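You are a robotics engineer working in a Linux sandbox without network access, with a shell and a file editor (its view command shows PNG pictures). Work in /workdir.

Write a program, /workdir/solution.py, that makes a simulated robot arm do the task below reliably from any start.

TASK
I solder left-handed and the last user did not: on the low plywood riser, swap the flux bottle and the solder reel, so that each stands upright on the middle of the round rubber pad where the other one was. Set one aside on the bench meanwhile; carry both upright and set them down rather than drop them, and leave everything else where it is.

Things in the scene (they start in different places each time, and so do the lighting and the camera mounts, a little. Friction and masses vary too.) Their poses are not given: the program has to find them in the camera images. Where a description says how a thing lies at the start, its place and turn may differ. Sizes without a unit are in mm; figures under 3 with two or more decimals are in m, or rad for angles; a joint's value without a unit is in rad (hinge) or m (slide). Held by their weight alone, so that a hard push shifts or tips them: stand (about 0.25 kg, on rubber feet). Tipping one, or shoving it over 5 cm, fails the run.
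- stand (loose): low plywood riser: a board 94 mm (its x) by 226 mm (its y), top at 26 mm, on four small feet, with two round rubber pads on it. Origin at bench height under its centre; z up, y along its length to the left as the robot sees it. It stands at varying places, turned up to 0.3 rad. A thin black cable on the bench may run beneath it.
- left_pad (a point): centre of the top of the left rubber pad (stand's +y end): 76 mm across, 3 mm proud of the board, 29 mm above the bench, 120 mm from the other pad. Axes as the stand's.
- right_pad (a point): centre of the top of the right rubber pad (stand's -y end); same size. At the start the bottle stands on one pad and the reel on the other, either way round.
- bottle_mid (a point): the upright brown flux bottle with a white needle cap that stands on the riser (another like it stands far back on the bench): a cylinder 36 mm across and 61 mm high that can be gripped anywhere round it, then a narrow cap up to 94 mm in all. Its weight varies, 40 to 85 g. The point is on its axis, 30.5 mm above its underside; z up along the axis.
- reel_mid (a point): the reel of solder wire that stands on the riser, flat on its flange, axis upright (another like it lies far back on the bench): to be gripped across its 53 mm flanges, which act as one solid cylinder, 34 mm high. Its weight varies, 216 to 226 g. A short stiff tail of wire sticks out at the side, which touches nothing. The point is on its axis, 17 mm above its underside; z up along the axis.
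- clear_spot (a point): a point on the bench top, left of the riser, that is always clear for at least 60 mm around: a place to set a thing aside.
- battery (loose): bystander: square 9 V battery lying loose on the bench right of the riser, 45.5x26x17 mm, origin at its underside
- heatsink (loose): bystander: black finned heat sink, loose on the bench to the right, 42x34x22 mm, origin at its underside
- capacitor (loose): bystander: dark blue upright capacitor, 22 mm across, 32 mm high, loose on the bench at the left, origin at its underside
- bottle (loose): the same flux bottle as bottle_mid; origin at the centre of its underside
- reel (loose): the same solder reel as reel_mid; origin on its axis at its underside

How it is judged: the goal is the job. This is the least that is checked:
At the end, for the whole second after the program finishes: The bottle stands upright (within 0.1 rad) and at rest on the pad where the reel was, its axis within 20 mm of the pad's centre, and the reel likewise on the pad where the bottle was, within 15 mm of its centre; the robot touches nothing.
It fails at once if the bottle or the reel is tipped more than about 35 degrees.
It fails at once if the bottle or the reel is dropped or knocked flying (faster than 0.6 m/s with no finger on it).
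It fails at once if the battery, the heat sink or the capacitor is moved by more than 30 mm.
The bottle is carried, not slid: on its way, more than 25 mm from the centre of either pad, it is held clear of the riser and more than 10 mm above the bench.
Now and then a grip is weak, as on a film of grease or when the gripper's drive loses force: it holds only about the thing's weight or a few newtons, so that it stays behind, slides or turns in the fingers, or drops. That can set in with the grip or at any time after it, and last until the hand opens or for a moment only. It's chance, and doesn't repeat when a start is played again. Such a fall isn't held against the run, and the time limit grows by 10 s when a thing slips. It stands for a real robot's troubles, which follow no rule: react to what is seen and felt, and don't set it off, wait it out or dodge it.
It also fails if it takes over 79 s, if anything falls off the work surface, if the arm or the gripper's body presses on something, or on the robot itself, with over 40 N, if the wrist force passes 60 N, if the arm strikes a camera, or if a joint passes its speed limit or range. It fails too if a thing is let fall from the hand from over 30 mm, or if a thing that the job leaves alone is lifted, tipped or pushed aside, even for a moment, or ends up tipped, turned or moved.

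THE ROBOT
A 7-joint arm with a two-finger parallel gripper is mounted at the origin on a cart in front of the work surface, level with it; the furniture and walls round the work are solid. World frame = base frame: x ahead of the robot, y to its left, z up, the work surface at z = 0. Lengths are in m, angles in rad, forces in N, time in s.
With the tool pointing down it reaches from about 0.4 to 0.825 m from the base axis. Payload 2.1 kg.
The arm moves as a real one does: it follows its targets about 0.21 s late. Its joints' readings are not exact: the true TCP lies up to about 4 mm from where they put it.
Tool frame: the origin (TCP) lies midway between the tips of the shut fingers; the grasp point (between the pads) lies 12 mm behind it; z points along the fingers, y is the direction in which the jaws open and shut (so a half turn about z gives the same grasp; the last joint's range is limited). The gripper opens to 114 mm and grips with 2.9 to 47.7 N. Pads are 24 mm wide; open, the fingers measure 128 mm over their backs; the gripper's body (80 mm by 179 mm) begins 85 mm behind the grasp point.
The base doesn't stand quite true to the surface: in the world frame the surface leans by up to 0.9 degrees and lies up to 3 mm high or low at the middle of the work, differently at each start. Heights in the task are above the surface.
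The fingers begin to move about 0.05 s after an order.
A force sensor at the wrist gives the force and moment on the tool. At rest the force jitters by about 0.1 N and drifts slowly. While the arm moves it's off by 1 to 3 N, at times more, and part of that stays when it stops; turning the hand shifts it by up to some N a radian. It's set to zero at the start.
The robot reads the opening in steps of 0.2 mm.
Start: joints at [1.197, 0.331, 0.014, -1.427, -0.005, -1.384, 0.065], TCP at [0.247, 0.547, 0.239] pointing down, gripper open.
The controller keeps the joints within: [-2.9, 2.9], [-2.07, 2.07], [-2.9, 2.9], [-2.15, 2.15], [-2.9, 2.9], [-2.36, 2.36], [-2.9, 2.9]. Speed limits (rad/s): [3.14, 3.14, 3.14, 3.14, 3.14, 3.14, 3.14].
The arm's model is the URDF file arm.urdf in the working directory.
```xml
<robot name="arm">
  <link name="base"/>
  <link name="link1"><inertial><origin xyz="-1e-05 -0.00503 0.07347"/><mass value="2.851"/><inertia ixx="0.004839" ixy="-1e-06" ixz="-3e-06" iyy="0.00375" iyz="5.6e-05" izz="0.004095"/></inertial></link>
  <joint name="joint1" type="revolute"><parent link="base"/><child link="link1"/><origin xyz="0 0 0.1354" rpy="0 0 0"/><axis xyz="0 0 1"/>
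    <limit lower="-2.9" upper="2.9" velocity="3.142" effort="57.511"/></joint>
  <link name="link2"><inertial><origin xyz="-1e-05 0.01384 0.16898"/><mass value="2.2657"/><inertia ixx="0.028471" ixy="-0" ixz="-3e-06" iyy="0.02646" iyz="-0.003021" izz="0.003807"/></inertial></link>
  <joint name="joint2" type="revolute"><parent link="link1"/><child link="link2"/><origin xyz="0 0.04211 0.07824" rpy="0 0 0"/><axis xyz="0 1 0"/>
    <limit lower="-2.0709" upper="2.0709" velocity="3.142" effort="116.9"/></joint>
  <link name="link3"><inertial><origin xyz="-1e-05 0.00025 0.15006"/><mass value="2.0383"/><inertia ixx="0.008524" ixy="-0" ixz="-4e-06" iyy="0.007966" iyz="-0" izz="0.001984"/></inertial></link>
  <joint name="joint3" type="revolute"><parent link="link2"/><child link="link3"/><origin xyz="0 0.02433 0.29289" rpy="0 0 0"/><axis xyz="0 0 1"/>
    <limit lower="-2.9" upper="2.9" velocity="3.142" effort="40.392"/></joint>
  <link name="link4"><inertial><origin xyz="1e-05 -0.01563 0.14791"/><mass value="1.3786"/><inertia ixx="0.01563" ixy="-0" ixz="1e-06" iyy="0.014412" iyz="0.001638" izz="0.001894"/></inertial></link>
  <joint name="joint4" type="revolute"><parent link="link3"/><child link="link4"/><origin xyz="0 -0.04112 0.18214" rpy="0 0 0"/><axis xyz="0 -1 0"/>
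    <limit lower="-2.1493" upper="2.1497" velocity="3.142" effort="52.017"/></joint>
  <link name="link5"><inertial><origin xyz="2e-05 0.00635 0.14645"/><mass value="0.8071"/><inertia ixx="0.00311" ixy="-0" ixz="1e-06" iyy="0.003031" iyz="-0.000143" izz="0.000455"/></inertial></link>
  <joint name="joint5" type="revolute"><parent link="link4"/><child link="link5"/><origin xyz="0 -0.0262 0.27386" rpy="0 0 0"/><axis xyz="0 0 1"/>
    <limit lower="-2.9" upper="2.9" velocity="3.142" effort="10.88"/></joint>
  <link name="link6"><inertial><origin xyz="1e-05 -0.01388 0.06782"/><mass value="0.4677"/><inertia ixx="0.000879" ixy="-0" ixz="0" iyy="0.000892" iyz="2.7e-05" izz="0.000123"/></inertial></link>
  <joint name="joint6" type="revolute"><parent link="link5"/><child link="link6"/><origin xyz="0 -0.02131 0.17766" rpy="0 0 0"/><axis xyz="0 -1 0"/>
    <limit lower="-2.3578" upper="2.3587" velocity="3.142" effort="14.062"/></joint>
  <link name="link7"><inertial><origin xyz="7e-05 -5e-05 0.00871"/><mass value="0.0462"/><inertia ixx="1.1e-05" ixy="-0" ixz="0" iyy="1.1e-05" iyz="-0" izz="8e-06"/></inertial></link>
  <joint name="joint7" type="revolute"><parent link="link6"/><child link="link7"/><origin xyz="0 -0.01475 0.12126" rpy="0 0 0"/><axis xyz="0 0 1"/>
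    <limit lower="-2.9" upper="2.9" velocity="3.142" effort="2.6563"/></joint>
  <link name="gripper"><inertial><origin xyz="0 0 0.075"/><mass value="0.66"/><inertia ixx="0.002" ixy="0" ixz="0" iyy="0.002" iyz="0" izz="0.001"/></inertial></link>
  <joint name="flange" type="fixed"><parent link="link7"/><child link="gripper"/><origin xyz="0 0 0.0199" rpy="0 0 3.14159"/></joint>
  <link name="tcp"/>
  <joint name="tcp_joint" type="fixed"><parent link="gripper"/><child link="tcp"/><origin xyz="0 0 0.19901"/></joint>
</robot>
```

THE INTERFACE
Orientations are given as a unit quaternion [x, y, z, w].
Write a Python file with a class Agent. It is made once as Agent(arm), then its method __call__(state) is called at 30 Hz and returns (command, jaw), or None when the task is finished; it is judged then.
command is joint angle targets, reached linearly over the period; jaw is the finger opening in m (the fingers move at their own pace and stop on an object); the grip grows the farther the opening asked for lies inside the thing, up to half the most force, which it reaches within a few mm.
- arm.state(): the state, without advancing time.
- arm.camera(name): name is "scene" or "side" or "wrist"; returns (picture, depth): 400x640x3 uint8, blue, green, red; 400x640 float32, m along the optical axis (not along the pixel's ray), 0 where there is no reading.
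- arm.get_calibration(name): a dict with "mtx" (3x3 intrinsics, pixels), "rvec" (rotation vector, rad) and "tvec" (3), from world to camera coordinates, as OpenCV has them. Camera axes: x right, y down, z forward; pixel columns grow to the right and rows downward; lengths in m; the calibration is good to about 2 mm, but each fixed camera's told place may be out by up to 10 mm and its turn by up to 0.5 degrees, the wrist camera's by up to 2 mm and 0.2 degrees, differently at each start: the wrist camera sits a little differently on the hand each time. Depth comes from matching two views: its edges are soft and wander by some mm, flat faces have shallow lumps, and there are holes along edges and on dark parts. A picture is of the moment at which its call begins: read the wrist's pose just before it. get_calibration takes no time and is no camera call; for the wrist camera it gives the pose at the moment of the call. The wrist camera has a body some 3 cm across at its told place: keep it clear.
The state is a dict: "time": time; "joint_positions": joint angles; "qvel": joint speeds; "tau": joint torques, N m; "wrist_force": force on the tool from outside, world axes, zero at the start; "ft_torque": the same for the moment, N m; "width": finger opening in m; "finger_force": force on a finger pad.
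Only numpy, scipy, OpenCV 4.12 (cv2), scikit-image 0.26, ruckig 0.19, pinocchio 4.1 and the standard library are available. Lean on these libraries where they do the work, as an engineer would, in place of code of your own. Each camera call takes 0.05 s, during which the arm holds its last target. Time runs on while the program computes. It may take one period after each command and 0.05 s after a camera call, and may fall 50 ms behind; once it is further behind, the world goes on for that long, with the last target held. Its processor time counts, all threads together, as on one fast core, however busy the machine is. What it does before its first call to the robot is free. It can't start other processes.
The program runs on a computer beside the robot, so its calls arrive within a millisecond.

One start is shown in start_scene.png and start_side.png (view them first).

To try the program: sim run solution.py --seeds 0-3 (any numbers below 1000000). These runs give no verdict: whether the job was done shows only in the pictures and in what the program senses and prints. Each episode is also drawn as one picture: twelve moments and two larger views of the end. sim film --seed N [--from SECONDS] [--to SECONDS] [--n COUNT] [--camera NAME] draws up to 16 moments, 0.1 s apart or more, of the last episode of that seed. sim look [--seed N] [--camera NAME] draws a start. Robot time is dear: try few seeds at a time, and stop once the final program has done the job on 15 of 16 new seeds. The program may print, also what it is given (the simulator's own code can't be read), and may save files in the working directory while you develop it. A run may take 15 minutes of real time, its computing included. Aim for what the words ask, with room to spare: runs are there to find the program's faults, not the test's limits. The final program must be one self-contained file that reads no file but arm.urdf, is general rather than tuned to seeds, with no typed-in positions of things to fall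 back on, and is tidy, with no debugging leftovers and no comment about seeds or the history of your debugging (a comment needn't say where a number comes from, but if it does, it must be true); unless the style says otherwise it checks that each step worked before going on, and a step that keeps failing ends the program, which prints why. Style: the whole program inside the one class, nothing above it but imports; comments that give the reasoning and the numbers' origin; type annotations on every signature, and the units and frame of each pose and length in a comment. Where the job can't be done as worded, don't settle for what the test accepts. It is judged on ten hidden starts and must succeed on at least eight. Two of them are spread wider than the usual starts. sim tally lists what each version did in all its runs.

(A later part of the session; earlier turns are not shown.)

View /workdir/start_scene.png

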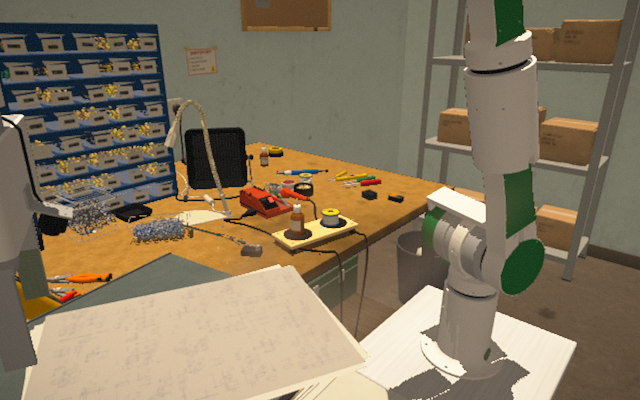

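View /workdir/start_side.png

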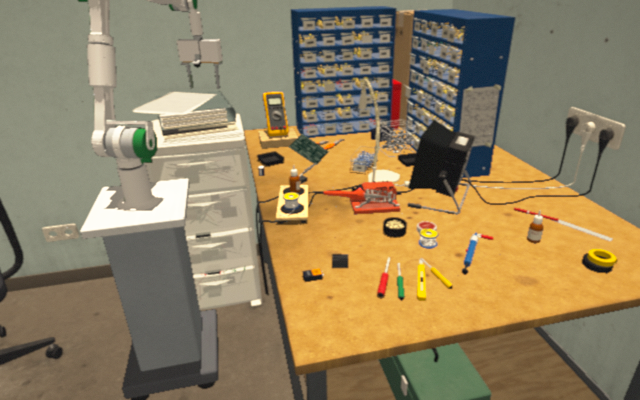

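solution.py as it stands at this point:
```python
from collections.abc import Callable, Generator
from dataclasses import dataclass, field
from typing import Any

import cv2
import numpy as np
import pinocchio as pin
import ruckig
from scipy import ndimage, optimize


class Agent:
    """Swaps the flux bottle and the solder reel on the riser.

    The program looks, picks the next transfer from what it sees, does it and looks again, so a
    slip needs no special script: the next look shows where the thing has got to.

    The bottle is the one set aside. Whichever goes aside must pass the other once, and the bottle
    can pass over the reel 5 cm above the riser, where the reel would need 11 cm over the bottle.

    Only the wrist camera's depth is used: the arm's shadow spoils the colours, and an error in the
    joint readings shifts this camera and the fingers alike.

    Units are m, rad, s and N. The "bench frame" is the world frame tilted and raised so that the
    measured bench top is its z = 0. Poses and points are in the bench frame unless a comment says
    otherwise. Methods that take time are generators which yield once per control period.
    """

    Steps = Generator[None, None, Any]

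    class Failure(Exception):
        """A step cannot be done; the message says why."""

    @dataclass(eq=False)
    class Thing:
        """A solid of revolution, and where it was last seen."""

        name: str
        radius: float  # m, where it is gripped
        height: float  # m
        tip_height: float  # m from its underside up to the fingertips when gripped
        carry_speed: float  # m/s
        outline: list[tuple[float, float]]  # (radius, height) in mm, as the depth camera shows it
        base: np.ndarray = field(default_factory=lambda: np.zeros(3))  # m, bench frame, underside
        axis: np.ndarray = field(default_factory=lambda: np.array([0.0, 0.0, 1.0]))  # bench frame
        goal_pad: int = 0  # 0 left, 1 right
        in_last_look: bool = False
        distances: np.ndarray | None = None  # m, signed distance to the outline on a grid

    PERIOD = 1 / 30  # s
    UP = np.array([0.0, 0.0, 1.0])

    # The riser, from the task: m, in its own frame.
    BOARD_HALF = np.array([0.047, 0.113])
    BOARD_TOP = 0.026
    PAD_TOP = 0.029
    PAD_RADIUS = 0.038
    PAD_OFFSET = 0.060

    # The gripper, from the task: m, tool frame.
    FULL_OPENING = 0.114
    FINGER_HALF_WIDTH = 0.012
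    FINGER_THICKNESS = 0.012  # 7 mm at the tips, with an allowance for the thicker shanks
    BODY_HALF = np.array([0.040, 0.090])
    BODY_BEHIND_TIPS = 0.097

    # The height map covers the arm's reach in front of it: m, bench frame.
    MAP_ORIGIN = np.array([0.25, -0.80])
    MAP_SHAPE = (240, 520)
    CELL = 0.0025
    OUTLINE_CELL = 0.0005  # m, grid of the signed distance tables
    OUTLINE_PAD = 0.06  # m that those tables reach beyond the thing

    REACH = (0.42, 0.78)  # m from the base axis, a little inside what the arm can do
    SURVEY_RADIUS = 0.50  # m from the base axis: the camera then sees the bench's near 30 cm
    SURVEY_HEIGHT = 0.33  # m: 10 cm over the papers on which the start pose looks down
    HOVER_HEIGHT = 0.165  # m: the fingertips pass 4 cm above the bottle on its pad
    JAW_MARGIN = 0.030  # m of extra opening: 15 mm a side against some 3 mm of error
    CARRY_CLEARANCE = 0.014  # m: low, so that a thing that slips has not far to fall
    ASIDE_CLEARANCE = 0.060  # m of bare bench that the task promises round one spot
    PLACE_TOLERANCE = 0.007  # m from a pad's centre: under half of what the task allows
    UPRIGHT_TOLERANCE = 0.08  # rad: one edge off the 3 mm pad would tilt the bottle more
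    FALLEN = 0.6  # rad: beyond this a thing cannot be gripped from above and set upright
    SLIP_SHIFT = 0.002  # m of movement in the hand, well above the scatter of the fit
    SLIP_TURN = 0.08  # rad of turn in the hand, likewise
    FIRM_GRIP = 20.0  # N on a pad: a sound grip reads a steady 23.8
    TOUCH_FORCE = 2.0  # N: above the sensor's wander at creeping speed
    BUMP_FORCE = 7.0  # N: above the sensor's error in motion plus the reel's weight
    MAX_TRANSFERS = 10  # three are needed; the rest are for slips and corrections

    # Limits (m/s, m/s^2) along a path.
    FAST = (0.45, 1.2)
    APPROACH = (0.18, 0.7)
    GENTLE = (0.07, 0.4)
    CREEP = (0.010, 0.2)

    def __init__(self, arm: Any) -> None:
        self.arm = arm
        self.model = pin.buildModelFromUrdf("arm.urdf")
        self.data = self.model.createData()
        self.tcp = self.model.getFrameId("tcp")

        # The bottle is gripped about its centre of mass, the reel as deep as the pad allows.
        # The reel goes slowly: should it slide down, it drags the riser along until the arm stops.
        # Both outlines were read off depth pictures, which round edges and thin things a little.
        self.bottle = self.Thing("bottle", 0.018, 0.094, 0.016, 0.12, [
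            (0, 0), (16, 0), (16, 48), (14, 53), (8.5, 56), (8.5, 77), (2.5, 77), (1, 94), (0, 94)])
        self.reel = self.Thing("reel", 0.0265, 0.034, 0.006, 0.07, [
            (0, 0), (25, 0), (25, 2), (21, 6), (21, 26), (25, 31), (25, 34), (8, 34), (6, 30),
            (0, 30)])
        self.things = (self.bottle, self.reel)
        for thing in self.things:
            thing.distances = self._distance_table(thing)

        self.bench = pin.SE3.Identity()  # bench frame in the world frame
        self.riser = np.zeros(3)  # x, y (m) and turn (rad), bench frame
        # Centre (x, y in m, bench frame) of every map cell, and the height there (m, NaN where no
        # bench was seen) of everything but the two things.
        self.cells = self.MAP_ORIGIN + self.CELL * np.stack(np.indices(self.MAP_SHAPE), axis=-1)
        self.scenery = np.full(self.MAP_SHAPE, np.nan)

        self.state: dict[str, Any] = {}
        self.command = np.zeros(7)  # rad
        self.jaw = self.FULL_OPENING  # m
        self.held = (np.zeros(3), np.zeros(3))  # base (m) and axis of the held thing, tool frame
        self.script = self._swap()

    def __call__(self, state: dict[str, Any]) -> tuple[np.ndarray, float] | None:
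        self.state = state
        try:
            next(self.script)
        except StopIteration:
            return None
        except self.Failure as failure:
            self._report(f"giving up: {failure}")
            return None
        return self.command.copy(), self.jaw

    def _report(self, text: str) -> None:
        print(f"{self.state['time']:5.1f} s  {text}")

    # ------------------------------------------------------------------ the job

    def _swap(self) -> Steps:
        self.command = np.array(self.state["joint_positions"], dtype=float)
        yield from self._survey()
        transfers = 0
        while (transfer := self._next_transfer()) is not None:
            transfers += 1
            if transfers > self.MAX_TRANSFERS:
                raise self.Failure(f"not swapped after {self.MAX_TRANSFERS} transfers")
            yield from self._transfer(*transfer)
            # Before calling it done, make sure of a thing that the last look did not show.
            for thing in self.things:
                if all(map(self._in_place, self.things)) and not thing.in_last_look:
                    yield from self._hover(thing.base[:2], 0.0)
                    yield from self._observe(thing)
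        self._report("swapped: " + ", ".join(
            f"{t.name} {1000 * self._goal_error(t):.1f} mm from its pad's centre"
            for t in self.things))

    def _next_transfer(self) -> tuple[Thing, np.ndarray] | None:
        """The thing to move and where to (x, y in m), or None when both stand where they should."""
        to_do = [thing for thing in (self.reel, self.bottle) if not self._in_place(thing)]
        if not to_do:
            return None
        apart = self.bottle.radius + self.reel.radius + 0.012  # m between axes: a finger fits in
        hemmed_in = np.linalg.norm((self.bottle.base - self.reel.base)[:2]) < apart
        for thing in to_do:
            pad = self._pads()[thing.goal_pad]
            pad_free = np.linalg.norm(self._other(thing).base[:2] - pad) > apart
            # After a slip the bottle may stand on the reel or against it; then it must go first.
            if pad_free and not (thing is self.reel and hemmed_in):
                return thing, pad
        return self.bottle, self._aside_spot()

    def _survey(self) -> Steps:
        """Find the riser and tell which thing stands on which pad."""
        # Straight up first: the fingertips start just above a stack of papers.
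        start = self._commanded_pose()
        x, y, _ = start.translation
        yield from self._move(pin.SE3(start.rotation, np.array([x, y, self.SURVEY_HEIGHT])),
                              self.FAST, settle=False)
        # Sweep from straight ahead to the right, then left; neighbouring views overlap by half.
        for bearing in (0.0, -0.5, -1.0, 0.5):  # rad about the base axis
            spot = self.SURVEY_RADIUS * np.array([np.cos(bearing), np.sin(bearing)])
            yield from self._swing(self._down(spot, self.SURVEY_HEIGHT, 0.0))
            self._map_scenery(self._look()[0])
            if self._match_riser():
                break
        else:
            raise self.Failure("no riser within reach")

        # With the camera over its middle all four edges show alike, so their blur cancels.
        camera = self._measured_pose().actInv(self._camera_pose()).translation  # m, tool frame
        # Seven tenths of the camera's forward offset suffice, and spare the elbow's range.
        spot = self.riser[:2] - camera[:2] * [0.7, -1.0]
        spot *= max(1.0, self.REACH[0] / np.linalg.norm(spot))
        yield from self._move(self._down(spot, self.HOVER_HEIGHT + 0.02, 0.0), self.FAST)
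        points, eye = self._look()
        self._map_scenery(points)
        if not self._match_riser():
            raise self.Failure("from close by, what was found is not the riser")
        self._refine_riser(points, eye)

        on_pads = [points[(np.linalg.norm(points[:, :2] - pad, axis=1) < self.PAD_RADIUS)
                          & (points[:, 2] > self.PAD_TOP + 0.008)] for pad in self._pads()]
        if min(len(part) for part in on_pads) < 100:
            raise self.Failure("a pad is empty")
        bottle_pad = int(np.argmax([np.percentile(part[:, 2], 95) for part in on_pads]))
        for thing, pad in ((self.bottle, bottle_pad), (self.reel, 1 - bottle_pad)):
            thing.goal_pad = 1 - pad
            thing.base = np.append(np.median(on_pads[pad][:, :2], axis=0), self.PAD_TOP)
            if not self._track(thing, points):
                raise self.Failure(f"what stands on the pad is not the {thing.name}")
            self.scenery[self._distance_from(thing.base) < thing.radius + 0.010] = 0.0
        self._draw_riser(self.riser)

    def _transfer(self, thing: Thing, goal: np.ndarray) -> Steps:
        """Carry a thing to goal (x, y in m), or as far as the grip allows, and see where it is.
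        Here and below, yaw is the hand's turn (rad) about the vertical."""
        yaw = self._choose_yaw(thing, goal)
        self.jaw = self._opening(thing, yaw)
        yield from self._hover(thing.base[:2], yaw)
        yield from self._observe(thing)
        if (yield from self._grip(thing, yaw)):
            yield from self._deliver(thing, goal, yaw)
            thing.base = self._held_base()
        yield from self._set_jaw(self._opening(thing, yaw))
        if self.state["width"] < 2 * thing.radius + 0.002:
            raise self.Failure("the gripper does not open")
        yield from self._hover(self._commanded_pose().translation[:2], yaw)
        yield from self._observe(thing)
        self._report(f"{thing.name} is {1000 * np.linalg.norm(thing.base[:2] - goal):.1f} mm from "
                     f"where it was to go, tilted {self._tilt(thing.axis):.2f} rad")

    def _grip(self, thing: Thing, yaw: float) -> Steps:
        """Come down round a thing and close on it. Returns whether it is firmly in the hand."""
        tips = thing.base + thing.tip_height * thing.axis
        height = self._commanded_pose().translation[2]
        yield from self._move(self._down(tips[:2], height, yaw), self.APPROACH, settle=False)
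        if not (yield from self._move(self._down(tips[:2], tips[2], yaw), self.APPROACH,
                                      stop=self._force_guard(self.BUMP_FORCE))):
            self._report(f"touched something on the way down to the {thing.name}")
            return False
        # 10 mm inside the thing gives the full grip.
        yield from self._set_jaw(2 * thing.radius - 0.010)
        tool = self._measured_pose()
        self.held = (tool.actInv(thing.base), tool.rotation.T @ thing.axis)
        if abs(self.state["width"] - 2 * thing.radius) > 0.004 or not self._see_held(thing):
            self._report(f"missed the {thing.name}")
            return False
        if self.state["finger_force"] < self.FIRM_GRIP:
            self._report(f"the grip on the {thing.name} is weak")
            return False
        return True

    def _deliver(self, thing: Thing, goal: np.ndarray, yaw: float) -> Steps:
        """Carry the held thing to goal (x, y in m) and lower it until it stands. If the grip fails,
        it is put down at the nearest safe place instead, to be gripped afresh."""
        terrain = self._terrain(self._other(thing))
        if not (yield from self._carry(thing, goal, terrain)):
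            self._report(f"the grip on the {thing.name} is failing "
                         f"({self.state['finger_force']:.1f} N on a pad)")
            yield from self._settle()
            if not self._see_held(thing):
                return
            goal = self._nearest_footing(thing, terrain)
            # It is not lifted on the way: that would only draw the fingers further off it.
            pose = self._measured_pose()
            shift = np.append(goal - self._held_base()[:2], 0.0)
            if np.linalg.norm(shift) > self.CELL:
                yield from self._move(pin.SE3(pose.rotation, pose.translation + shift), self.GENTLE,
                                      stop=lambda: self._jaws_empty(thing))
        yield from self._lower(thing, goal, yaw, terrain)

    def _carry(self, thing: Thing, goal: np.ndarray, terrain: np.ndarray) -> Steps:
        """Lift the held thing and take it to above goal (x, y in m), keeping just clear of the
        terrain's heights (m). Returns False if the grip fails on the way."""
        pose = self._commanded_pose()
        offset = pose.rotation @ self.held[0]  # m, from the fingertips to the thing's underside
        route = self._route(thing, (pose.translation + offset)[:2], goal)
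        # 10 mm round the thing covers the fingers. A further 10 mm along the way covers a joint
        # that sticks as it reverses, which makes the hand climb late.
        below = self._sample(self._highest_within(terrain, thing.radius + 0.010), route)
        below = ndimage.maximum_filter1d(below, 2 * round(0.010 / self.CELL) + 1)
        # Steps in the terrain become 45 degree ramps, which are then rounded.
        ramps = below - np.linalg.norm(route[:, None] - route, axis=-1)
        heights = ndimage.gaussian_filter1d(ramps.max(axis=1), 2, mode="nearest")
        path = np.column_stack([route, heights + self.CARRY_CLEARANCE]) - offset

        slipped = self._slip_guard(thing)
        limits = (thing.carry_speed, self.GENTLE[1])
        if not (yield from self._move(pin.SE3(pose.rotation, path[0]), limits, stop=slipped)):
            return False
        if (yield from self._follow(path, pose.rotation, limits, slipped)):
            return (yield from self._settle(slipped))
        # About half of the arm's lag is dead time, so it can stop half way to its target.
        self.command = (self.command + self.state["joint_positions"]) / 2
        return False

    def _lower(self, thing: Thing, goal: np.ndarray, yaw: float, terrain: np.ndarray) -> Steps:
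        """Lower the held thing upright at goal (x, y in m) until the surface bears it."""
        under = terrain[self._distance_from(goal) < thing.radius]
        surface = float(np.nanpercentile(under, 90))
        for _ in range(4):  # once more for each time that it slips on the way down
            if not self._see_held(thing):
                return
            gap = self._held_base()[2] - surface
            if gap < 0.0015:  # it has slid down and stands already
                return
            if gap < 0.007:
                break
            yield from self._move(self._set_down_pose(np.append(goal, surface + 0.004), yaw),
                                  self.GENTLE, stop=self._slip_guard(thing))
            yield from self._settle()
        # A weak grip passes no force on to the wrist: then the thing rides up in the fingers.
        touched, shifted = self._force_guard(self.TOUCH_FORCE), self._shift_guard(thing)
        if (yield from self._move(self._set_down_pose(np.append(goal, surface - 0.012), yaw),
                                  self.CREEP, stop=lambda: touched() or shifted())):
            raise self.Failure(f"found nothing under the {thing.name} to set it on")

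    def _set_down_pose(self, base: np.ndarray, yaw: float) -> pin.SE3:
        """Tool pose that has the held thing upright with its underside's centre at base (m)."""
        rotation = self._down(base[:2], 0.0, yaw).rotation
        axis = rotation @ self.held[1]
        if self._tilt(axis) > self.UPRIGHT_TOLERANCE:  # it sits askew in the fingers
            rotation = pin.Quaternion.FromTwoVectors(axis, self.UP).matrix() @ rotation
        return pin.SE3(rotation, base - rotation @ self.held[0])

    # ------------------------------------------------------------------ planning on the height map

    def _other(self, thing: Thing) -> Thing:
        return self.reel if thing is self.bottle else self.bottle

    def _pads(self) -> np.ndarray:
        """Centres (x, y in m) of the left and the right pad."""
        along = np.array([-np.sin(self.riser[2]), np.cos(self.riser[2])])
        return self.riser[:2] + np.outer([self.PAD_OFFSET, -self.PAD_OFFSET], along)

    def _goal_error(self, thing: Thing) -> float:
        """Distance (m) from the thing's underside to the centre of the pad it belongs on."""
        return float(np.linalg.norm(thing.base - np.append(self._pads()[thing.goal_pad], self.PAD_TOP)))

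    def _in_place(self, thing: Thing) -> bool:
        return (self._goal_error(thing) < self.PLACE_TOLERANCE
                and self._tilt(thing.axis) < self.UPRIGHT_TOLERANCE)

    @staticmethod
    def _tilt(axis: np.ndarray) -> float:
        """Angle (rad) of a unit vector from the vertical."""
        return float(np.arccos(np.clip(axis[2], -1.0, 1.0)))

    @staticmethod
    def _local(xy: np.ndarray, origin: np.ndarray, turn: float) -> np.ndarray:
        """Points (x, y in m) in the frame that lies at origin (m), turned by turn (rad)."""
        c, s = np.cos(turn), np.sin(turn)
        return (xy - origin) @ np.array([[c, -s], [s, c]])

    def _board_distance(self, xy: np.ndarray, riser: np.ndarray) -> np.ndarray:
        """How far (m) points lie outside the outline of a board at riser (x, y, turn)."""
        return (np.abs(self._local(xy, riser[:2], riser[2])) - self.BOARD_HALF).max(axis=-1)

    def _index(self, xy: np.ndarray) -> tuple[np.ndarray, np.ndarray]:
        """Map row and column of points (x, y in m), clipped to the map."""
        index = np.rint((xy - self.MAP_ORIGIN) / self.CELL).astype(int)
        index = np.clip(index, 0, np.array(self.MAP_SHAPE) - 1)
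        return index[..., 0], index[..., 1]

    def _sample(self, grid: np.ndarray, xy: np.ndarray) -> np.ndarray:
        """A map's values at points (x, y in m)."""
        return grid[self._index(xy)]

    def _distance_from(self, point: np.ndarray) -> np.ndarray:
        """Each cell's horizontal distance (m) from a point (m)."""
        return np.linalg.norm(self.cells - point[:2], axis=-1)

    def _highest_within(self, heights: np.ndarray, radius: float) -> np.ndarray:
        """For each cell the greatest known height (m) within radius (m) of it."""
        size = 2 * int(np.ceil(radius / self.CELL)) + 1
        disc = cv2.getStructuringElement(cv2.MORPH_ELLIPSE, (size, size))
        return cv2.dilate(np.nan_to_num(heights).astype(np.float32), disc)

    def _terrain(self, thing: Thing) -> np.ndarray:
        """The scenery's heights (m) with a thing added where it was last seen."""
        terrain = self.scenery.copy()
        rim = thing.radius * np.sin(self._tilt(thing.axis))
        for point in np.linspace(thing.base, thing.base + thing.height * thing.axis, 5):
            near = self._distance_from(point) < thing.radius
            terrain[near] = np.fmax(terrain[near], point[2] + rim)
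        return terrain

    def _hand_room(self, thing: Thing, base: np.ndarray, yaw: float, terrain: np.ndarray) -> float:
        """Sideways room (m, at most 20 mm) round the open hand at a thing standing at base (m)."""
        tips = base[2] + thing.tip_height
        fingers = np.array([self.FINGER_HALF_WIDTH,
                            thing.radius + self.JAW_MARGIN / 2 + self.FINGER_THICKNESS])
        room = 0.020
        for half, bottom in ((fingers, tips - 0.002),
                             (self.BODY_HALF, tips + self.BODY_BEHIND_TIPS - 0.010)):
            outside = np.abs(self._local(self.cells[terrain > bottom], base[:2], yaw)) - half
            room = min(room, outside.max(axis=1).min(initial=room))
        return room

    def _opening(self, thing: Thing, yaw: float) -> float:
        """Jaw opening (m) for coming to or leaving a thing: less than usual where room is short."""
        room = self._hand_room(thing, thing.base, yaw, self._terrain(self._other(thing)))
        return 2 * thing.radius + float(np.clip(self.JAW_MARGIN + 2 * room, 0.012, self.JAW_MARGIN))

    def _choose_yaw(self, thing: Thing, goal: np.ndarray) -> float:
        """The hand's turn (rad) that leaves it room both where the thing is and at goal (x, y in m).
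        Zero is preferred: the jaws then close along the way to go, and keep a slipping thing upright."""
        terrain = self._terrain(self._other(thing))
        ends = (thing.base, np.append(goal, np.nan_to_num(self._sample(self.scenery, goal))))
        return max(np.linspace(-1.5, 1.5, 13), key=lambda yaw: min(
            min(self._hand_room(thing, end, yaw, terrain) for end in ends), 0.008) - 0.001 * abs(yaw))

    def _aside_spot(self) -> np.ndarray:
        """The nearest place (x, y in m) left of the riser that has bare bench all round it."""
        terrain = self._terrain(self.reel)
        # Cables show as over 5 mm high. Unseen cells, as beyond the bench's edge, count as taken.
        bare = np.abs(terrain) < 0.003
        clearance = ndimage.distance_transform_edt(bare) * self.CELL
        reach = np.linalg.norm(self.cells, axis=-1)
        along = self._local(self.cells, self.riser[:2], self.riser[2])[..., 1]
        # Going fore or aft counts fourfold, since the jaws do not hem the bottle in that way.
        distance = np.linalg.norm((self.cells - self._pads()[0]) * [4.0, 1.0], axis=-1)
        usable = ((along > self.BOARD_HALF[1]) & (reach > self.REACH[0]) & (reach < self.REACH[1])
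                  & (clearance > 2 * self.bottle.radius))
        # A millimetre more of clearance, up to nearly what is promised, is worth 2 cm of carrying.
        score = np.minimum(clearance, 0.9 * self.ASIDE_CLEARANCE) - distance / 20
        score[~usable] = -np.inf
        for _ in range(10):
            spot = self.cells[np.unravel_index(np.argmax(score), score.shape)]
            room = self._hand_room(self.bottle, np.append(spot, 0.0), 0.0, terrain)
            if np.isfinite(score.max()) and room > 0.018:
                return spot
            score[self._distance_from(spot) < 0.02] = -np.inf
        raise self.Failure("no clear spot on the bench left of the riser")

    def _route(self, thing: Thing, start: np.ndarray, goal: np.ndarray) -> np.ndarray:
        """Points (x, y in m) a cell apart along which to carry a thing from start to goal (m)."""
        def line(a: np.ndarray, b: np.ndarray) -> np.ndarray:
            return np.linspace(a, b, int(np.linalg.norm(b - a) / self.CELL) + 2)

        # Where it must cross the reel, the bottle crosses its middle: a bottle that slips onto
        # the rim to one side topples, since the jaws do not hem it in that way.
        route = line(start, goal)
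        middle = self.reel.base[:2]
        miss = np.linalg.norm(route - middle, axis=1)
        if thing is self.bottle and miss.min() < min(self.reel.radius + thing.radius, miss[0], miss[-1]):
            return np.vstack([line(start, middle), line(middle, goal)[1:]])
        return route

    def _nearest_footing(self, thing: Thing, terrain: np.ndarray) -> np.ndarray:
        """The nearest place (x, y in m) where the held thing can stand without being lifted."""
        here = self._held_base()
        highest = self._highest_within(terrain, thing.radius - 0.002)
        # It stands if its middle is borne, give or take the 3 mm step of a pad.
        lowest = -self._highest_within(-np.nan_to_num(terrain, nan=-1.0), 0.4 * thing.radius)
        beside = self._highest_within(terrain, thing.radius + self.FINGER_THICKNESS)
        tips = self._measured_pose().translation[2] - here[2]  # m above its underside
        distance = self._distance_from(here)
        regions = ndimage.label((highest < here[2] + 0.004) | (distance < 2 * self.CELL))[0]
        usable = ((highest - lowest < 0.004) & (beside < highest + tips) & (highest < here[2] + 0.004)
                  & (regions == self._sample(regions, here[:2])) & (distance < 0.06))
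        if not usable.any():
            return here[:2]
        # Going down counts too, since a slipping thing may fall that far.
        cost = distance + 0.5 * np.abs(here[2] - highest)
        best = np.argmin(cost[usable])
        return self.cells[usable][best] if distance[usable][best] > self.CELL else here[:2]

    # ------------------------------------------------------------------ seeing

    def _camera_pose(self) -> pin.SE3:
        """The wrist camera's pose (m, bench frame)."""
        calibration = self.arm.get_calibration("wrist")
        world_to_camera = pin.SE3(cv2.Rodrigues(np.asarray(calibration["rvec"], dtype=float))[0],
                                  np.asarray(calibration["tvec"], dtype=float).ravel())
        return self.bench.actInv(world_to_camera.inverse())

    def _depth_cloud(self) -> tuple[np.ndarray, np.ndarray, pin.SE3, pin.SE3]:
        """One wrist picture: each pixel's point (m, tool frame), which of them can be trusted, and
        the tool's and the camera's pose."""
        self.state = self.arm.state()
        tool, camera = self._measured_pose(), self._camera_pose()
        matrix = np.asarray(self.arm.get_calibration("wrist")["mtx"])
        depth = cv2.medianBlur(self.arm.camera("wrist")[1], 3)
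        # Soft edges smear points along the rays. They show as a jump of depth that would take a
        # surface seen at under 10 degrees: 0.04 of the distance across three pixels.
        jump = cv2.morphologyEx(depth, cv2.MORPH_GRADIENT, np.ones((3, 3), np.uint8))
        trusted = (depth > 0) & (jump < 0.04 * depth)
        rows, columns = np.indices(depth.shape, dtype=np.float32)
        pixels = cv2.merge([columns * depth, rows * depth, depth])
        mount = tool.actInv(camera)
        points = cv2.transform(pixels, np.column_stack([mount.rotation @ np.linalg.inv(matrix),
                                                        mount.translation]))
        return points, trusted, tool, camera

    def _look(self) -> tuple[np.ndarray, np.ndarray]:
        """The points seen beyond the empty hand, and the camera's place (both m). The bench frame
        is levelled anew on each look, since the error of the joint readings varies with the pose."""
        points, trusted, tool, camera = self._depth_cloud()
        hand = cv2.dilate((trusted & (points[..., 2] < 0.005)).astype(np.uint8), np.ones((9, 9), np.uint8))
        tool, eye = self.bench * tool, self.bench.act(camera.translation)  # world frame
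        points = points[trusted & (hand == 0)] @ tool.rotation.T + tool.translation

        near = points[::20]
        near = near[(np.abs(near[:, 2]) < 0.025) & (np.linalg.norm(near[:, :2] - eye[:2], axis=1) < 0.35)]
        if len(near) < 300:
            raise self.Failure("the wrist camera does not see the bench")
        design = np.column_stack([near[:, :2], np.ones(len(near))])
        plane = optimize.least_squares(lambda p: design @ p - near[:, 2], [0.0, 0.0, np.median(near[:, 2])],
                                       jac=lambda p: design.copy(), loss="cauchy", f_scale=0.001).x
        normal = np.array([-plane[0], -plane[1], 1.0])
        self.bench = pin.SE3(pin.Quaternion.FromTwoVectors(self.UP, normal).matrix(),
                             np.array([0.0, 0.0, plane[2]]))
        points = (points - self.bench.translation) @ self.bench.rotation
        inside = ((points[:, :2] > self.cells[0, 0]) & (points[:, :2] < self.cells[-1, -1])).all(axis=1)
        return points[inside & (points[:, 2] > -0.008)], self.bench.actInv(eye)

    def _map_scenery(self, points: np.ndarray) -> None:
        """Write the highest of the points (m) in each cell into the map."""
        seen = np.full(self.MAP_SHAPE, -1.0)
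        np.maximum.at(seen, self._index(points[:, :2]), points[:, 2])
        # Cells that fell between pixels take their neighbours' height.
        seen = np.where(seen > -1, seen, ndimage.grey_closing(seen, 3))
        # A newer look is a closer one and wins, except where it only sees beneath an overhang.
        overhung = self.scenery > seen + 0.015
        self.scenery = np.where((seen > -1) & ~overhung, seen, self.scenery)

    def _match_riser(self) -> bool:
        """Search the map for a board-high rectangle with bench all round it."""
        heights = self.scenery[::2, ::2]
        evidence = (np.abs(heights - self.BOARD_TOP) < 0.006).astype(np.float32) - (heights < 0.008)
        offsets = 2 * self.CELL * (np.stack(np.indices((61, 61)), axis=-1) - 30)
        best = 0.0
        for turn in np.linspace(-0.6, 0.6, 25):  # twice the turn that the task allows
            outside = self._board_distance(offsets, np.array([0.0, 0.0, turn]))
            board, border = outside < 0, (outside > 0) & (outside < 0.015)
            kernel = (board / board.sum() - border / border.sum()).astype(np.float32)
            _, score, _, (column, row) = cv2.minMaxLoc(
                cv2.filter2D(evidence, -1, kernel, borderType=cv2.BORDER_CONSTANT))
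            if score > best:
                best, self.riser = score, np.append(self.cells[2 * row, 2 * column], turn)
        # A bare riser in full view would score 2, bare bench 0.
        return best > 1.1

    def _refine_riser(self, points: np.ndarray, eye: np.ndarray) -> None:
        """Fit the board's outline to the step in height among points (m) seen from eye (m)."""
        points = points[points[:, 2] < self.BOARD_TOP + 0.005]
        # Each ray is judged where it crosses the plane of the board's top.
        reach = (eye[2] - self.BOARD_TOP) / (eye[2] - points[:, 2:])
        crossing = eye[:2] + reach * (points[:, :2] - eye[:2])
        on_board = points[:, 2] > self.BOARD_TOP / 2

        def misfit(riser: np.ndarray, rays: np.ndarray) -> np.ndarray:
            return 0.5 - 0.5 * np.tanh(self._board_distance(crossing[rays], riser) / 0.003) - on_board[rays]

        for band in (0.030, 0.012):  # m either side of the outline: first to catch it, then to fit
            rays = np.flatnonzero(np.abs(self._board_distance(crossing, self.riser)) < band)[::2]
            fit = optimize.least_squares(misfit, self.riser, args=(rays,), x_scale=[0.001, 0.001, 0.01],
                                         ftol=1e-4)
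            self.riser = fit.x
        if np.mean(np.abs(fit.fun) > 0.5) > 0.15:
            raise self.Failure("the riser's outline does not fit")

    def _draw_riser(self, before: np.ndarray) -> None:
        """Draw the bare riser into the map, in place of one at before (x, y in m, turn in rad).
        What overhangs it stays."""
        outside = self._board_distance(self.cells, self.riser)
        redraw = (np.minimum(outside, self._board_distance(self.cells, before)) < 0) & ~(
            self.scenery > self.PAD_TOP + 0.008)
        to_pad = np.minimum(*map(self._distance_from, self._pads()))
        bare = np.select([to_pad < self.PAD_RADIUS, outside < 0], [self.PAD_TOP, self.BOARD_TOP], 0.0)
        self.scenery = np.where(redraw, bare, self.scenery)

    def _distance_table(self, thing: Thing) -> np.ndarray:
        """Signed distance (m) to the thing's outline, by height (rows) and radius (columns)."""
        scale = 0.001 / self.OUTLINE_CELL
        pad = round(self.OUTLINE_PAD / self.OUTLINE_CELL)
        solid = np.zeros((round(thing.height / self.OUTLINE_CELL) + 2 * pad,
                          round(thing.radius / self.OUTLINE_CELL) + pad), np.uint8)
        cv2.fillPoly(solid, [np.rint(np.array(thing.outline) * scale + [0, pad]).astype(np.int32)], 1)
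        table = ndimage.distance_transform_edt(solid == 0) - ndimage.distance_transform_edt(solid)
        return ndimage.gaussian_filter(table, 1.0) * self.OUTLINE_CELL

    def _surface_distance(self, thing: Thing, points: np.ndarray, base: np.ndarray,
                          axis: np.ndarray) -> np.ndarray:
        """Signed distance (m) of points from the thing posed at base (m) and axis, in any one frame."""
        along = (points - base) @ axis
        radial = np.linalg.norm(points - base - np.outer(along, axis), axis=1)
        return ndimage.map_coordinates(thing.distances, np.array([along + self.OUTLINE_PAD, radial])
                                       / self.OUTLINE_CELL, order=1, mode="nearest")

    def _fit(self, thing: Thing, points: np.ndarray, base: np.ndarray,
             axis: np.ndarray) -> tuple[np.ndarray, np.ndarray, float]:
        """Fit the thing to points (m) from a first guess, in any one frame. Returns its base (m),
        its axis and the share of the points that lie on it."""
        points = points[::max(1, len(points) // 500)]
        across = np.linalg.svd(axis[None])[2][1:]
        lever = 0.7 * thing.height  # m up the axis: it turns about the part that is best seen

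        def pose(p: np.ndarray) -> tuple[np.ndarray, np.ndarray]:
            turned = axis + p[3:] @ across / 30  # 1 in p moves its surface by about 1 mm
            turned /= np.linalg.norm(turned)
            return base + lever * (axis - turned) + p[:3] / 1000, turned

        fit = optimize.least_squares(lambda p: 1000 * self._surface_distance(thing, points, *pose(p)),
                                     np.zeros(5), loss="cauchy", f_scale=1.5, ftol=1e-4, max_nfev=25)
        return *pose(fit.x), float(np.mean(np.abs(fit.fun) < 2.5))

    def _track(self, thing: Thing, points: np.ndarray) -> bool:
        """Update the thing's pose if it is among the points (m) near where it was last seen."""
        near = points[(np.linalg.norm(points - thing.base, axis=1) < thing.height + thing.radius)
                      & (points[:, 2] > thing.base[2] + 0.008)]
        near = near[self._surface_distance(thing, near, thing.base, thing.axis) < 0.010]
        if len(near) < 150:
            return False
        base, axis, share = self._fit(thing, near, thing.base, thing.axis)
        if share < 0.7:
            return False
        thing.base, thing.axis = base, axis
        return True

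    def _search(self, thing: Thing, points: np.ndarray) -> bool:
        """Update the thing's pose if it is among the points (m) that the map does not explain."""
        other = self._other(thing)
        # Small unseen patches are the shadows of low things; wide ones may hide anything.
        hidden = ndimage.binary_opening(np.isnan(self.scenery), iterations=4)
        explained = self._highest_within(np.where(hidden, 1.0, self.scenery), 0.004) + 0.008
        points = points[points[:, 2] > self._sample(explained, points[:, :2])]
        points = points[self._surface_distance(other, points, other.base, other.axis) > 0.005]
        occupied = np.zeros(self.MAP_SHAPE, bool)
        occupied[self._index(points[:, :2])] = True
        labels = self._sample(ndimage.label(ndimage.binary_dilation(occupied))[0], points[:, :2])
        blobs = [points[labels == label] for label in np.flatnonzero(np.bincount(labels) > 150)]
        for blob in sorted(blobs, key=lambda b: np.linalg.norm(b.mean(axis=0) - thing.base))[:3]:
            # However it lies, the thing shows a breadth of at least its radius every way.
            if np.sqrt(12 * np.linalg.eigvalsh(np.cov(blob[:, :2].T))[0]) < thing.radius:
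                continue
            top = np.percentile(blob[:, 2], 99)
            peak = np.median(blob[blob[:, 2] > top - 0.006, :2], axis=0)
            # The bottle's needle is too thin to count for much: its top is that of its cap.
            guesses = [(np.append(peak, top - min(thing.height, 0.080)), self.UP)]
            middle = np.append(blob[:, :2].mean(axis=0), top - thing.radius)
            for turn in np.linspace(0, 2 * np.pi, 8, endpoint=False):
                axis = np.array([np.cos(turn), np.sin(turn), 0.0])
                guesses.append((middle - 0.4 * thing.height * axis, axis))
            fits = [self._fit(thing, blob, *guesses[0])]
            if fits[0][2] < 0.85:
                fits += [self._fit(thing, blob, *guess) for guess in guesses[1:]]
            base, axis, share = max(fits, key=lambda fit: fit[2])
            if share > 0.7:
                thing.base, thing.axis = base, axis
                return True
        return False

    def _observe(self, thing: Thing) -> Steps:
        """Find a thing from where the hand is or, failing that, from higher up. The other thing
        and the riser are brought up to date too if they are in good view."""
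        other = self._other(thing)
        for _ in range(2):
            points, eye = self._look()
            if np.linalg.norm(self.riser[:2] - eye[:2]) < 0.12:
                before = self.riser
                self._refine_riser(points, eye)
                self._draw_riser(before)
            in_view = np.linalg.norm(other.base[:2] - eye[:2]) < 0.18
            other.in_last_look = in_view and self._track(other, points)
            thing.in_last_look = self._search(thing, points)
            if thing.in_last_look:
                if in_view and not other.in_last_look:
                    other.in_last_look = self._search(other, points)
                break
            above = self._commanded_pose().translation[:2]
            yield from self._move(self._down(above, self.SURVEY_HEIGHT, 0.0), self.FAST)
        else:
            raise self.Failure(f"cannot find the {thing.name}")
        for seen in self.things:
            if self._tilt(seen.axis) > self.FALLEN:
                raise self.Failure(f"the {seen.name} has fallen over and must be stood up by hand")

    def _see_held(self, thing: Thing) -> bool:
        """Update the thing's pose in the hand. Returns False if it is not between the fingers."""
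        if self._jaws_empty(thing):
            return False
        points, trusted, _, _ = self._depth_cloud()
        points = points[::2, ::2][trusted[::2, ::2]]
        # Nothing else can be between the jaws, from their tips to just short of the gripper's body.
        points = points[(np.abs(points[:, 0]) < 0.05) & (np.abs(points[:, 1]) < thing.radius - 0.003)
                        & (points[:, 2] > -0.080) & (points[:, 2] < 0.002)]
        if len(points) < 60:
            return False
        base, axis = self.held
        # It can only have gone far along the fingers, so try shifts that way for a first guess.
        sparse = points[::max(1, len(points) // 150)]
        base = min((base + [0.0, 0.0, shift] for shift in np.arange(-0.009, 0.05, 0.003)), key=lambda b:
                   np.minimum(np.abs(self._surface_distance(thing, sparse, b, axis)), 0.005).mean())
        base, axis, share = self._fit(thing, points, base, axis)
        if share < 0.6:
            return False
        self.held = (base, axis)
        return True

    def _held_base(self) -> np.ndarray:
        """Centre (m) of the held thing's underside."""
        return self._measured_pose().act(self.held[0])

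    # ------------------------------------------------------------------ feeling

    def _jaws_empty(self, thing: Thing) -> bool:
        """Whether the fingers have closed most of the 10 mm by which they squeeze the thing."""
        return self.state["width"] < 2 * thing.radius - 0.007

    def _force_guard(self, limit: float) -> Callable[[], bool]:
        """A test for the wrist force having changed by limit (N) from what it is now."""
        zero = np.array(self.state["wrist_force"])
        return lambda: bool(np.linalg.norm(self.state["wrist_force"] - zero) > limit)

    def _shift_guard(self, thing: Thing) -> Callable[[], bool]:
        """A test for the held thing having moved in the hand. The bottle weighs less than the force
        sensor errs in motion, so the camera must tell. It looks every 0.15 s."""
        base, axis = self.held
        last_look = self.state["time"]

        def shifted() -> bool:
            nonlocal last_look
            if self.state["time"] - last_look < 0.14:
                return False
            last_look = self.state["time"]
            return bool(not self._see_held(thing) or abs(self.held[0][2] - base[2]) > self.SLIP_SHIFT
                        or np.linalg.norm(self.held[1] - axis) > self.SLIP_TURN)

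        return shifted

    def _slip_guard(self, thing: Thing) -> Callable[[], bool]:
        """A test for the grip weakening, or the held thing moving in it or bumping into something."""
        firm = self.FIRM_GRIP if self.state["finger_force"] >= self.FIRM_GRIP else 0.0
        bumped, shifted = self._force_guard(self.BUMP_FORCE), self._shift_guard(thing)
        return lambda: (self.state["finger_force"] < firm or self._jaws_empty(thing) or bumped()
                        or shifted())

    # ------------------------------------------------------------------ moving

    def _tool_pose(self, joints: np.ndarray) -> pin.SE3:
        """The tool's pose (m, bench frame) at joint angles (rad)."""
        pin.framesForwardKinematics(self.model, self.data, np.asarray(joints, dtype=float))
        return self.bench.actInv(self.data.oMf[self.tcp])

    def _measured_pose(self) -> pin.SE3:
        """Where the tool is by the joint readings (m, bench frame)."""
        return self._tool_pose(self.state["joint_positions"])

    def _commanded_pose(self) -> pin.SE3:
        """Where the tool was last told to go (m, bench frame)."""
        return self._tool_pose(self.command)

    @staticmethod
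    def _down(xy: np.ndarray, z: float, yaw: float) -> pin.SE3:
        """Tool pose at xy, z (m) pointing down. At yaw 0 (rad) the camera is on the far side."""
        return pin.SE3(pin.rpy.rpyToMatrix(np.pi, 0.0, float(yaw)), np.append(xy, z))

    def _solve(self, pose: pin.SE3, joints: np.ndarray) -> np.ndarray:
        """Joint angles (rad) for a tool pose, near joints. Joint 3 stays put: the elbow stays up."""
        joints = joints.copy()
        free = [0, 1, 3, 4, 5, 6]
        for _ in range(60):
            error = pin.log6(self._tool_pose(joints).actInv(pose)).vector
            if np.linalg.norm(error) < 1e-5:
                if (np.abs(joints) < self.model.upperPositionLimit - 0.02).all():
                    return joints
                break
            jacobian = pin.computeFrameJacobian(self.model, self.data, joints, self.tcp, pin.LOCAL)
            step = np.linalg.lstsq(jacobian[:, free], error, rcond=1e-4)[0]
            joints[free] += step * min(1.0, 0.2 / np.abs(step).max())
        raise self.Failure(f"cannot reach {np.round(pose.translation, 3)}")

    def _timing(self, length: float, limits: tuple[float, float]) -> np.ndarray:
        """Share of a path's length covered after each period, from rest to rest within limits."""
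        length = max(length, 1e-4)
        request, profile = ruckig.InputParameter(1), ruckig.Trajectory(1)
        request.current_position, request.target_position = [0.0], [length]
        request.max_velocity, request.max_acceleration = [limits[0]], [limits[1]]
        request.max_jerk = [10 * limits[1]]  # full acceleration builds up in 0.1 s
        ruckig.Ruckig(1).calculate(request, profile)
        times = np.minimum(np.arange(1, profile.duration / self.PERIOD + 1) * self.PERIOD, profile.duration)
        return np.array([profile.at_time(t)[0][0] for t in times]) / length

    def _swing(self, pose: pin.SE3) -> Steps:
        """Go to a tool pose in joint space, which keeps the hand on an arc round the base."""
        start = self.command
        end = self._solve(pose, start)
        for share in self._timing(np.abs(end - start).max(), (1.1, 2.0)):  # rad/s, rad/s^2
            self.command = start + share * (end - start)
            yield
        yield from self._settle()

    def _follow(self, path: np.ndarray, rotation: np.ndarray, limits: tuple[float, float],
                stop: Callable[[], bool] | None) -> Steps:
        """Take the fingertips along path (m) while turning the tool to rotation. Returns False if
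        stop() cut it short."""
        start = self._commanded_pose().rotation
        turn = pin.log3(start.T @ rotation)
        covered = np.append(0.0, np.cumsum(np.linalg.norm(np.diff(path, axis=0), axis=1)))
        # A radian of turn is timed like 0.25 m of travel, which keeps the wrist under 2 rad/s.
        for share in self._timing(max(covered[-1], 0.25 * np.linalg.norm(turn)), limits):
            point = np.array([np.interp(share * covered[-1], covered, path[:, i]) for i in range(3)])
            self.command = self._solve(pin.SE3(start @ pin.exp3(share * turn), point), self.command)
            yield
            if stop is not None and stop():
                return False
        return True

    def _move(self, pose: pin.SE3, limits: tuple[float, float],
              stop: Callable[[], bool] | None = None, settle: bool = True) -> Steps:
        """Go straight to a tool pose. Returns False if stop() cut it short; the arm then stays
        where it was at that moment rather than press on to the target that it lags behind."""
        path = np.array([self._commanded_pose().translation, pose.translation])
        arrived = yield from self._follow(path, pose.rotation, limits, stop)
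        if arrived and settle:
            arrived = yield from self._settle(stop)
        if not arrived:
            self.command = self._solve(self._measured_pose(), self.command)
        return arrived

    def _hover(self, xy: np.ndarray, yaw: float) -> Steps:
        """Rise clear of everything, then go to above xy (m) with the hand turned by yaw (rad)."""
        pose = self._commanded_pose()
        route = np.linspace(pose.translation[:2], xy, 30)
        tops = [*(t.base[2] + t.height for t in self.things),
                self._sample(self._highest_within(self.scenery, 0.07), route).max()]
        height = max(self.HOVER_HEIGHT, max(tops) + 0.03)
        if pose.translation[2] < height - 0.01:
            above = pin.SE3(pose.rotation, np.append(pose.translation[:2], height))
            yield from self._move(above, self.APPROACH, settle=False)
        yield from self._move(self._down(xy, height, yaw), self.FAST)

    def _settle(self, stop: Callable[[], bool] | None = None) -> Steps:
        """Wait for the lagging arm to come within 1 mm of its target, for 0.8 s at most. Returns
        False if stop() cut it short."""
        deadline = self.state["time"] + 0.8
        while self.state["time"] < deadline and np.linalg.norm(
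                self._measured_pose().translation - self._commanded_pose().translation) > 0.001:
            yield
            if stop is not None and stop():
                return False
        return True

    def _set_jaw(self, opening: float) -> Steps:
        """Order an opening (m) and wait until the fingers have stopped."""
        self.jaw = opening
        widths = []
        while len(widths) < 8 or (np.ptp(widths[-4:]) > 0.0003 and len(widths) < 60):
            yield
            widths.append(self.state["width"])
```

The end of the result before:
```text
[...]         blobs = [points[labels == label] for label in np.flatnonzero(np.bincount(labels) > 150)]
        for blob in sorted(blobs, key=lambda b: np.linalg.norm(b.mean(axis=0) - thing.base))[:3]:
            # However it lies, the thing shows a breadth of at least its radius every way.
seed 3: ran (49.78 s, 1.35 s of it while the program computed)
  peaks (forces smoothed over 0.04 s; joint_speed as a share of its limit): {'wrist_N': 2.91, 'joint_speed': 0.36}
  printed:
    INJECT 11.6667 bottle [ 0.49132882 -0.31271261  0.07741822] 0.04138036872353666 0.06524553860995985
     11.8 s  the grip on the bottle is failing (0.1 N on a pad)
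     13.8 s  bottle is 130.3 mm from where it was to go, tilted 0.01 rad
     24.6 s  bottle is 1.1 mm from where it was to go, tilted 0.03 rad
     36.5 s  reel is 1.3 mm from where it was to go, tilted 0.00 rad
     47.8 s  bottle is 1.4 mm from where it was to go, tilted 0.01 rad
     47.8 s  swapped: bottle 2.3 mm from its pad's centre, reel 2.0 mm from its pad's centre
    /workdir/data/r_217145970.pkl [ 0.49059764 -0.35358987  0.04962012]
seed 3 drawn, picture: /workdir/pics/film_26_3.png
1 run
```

```bash
cd /workdir; cat > dev/maps.py <<'E'
import pickle,glob,numpy as np,cv2
rows=[]
for f in sorted(glob.glob('data/r_*'))[-6:]:
    S=pickle.load(open(f,'rb'))['scenery']
    z=cv2.applyColorMap((np.clip(np.nan_to_num(S)/.1,0,1)*255).astype(np.uint8),cv2.COLORMAP_TURBO);z[np.isnan(S)]=0;z[np.abs(S)<.003]=(90,90,90)
    rows.append(cv2.resize(z[::-1,::-1][40:200,100:450],None,fx=2,fy=2,interpolation=0))
cv2.imwrite('pics/a.png',np.vstack([np.hstack(rows[i:i+2]) for i in (0,2,4)]))
E
python dev/maps.py
```

View /workdir/pics/a.png

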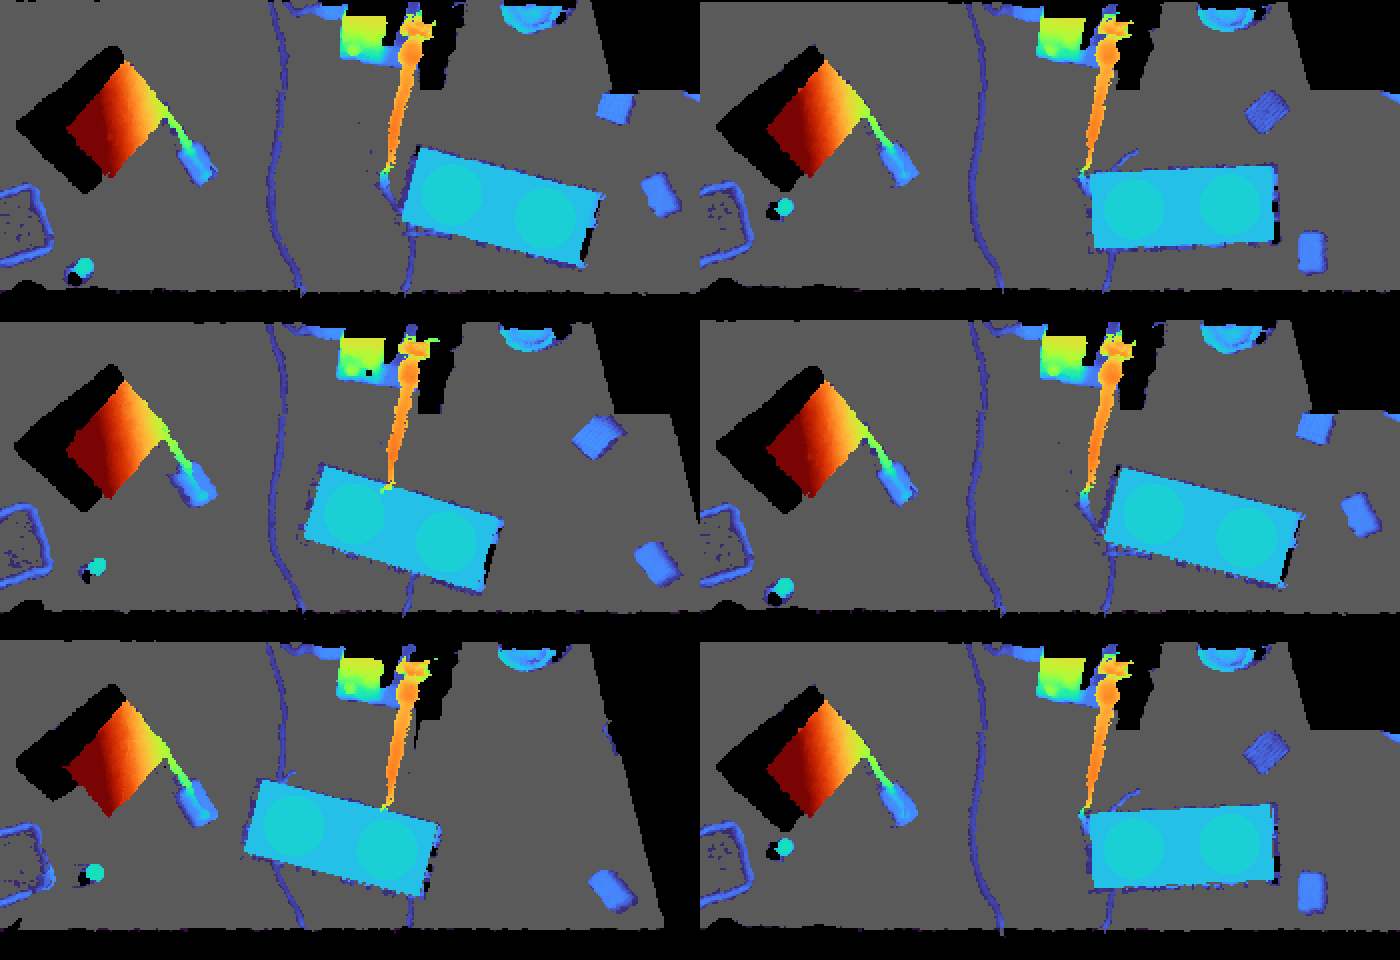

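```bash
cd /workdir; python - <<'E'
s=open('solution.py').read()
a="""        under = terrain[self._distance_from(goal) < thing.radius]
        surface = float(np.nanpercentile(under, 90))
"""
assert a in s
s=s.replace(a,"""        surface = float(np.median(np.nan_to_num(terrain[self._distance_from(goal) < thing.radius / 2])))
""")
open('solution.py','w').write(s)
E
sim run solution.py --seeds 100-107
```

```text
seed 100: ran (43.24 s, 0.54 s of it while the program computed)
  peaks (forces smoothed over 0.04 s; joint_speed as a share of its limit): {'wrist_N': 4.01, 'joint_speed': 0.36}
  printed:
     16.0 s  bottle is 1.9 mm from where it was to go, tilted 0.02 rad
     28.1 s  reel is 1.3 mm from where it was to go, tilted 0.00 rad
     41.8 s  bottle is 1.0 mm from where it was to go, tilted 0.02 rad
     41.8 s  swapped: bottle 0.8 mm from its pad's centre, reel 0.7 mm from its pad's centre
seed 101: ran (41.31 s, 0.66 s of it while the program computed)
  peaks (forces smoothed over 0.04 s; joint_speed as a share of its limit): {'wrist_N': 2.75, 'joint_speed': 0.72}
  printed:
     12.5 s  the grip on the bottle is failing (4.9 N on a pad)
     17.2 s  bottle is 102.8 mm from where it was to go, tilted 0.02 rad
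     28.7 s  reel is 1.2 mm from where it was to go, tilted 0.00 rad
     39.9 s  bottle is 1.7 mm from where it was to go, tilted 0.02 rad
     39.9 s  swapped: bottle 2.7 mm from its pad's centre, reel 1.5 mm from its pad's centre
seed 102: ran (42.52 s, 0.55 s of it while the program computed)
  peaks (forces smoothed over 0.04 s; joint_speed as a share of its limit): {'wrist_N': 3.01, 'joint_speed': 0.36}
  printed:
     17.7 s  bottle is 1.3 mm from where it was to go, tilted 0.01 rad
     29.6 s  reel is 1.1 mm from where it was to go, tilted 0.00 rad
     41.1 s  bottle is 0.4 mm from where it was to go, tilted 0.02 rad
     41.1 s  swapped: bottle 0.4 mm from its pad's centre, reel 2.4 mm from its pad's centre
seed 103: ran (54.09 s, 0.94 s of it while the program computed)
  peaks (forces smoothed over 0.04 s; joint_speed as a share of its limit): {'wrist_N': 3.76, 'joint_speed': 0.36}
  printed:
      9.3 s  the grip on the bottle is failing (13.4 N on a pad)
     12.6 s  bottle is 141.0 mm from where it was to go, tilted 0.02 rad
     15.6 s  the grip on the bottle is failing (9.6 N on a pad)
     17.6 s  bottle is 143.4 mm from where it was to go, tilted 0.01 rad
     28.1 s  bottle is 2.1 mm from where it was to go, tilted 0.04 rad
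     39.9 s  reel is 1.1 mm from where it was to go, tilted 0.00 rad
     52.7 s  bottle is 2.0 mm from where it was to go, tilted 0.04 rad
     52.7 s  swapped: bottle 2.4 mm from its pad's centre, reel 1.4 mm from its pad's centre
seed 104: ran (49.72 s, 1.08 s of it while the program computed)
  peaks (forces smoothed over 0.04 s; joint_speed as a share of its limit): {'wrist_N': 2.7, 'joint_speed': 0.36}
  printed:
     15.7 s  bottle is 1.5 mm from where it was to go, tilted 0.01 rad
     21.4 s  the grip on the reel is failing (23.8 N on a pad)
     25.1 s  reel is 101.3 mm from where it was to go, tilted 0.00 rad
     35.2 s  reel is 1.3 mm from where it was to go, tilted 0.00 rad
     48.3 s  bottle is 1.5 mm from where it was to go, tilted 0.03 rad
     48.3 s  swapped: bottle 1.0 mm from its pad's centre, reel 1.0 mm from its pad's centre
seed 105: ran (41.45 s, 0.93 s of it while the program computed)
  peaks (forces smoothed over 0.04 s; joint_speed as a share of its limit): {'wrist_N': 5.12, 'joint_speed': 0.36}
  printed:
     17.1 s  bottle is 1.5 mm from where it was to go, tilted 0.01 rad
     28.6 s  reel is 1.5 mm from where it was to go, tilted 0.01 rad
     40.0 s  bottle is 1.9 mm from where it was to go, tilted 0.01 rad
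     40.0 s  swapped: bottle 2.4 mm from its pad's centre, reel 2.2 mm from its pad's centre
seed 106: ran (41.57 s, 0.77 s of it while the program computed)
  peaks (forces smoothed over 0.04 s; joint_speed as a share of its limit): {'wrist_N': 4.08, 'joint_speed': 0.36}
  printed:
     15.8 s  bottle is 0.6 mm from where it was to go, tilted 0.02 rad
     27.5 s  reel is 0.6 mm from where it was to go, tilted 0.00 rad
     40.1 s  bottle is 0.6 mm from where it was to go, tilted 0.01 rad
     40.1 s  swapped: bottle 0.9 mm from its pad's centre, reel 1.0 mm from its pad's centre
seed 107: ran (43.9 s, 0.63 s of it while the program computed)
  peaks (forces smoothed over 0.04 s; joint_speed as a share of its limit): {'wrist_N': 3.91, 'joint_speed': 0.36}
  printed:
     18.5 s  bottle is 1.5 mm from where it was to go, tilted 0.02 rad
     30.2 s  reel is 0.5 mm from where it was to go, tilted 0.01 rad
     42.5 s  bottle is 1.6 mm from where it was to go, tilted 0.00 rad
     42.5 s  swapped: bottle 1.5 mm from its pad's centre, reel 1.5 mm from its pad's centre
seed 100 drawn, picture: /workdir/pics/film_34_100.png
seed 101 drawn, picture: /workdir/pics/film_34_101.png
seed 102 drawn, picture: /workdir/pics/film_34_102.png
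seed 103 drawn, picture: /workdir/pics/film_34_103.png
seed 104 drawn, picture: /workdir/pics/film_34_104.png
seed 105 drawn, picture: /workdir/pics/film_34_105.png
seed 106 drawn, picture: /workdir/pics/film_34_106.png
seed 107 drawn, picture: /workdir/pics/film_34_107.png
8 run
```

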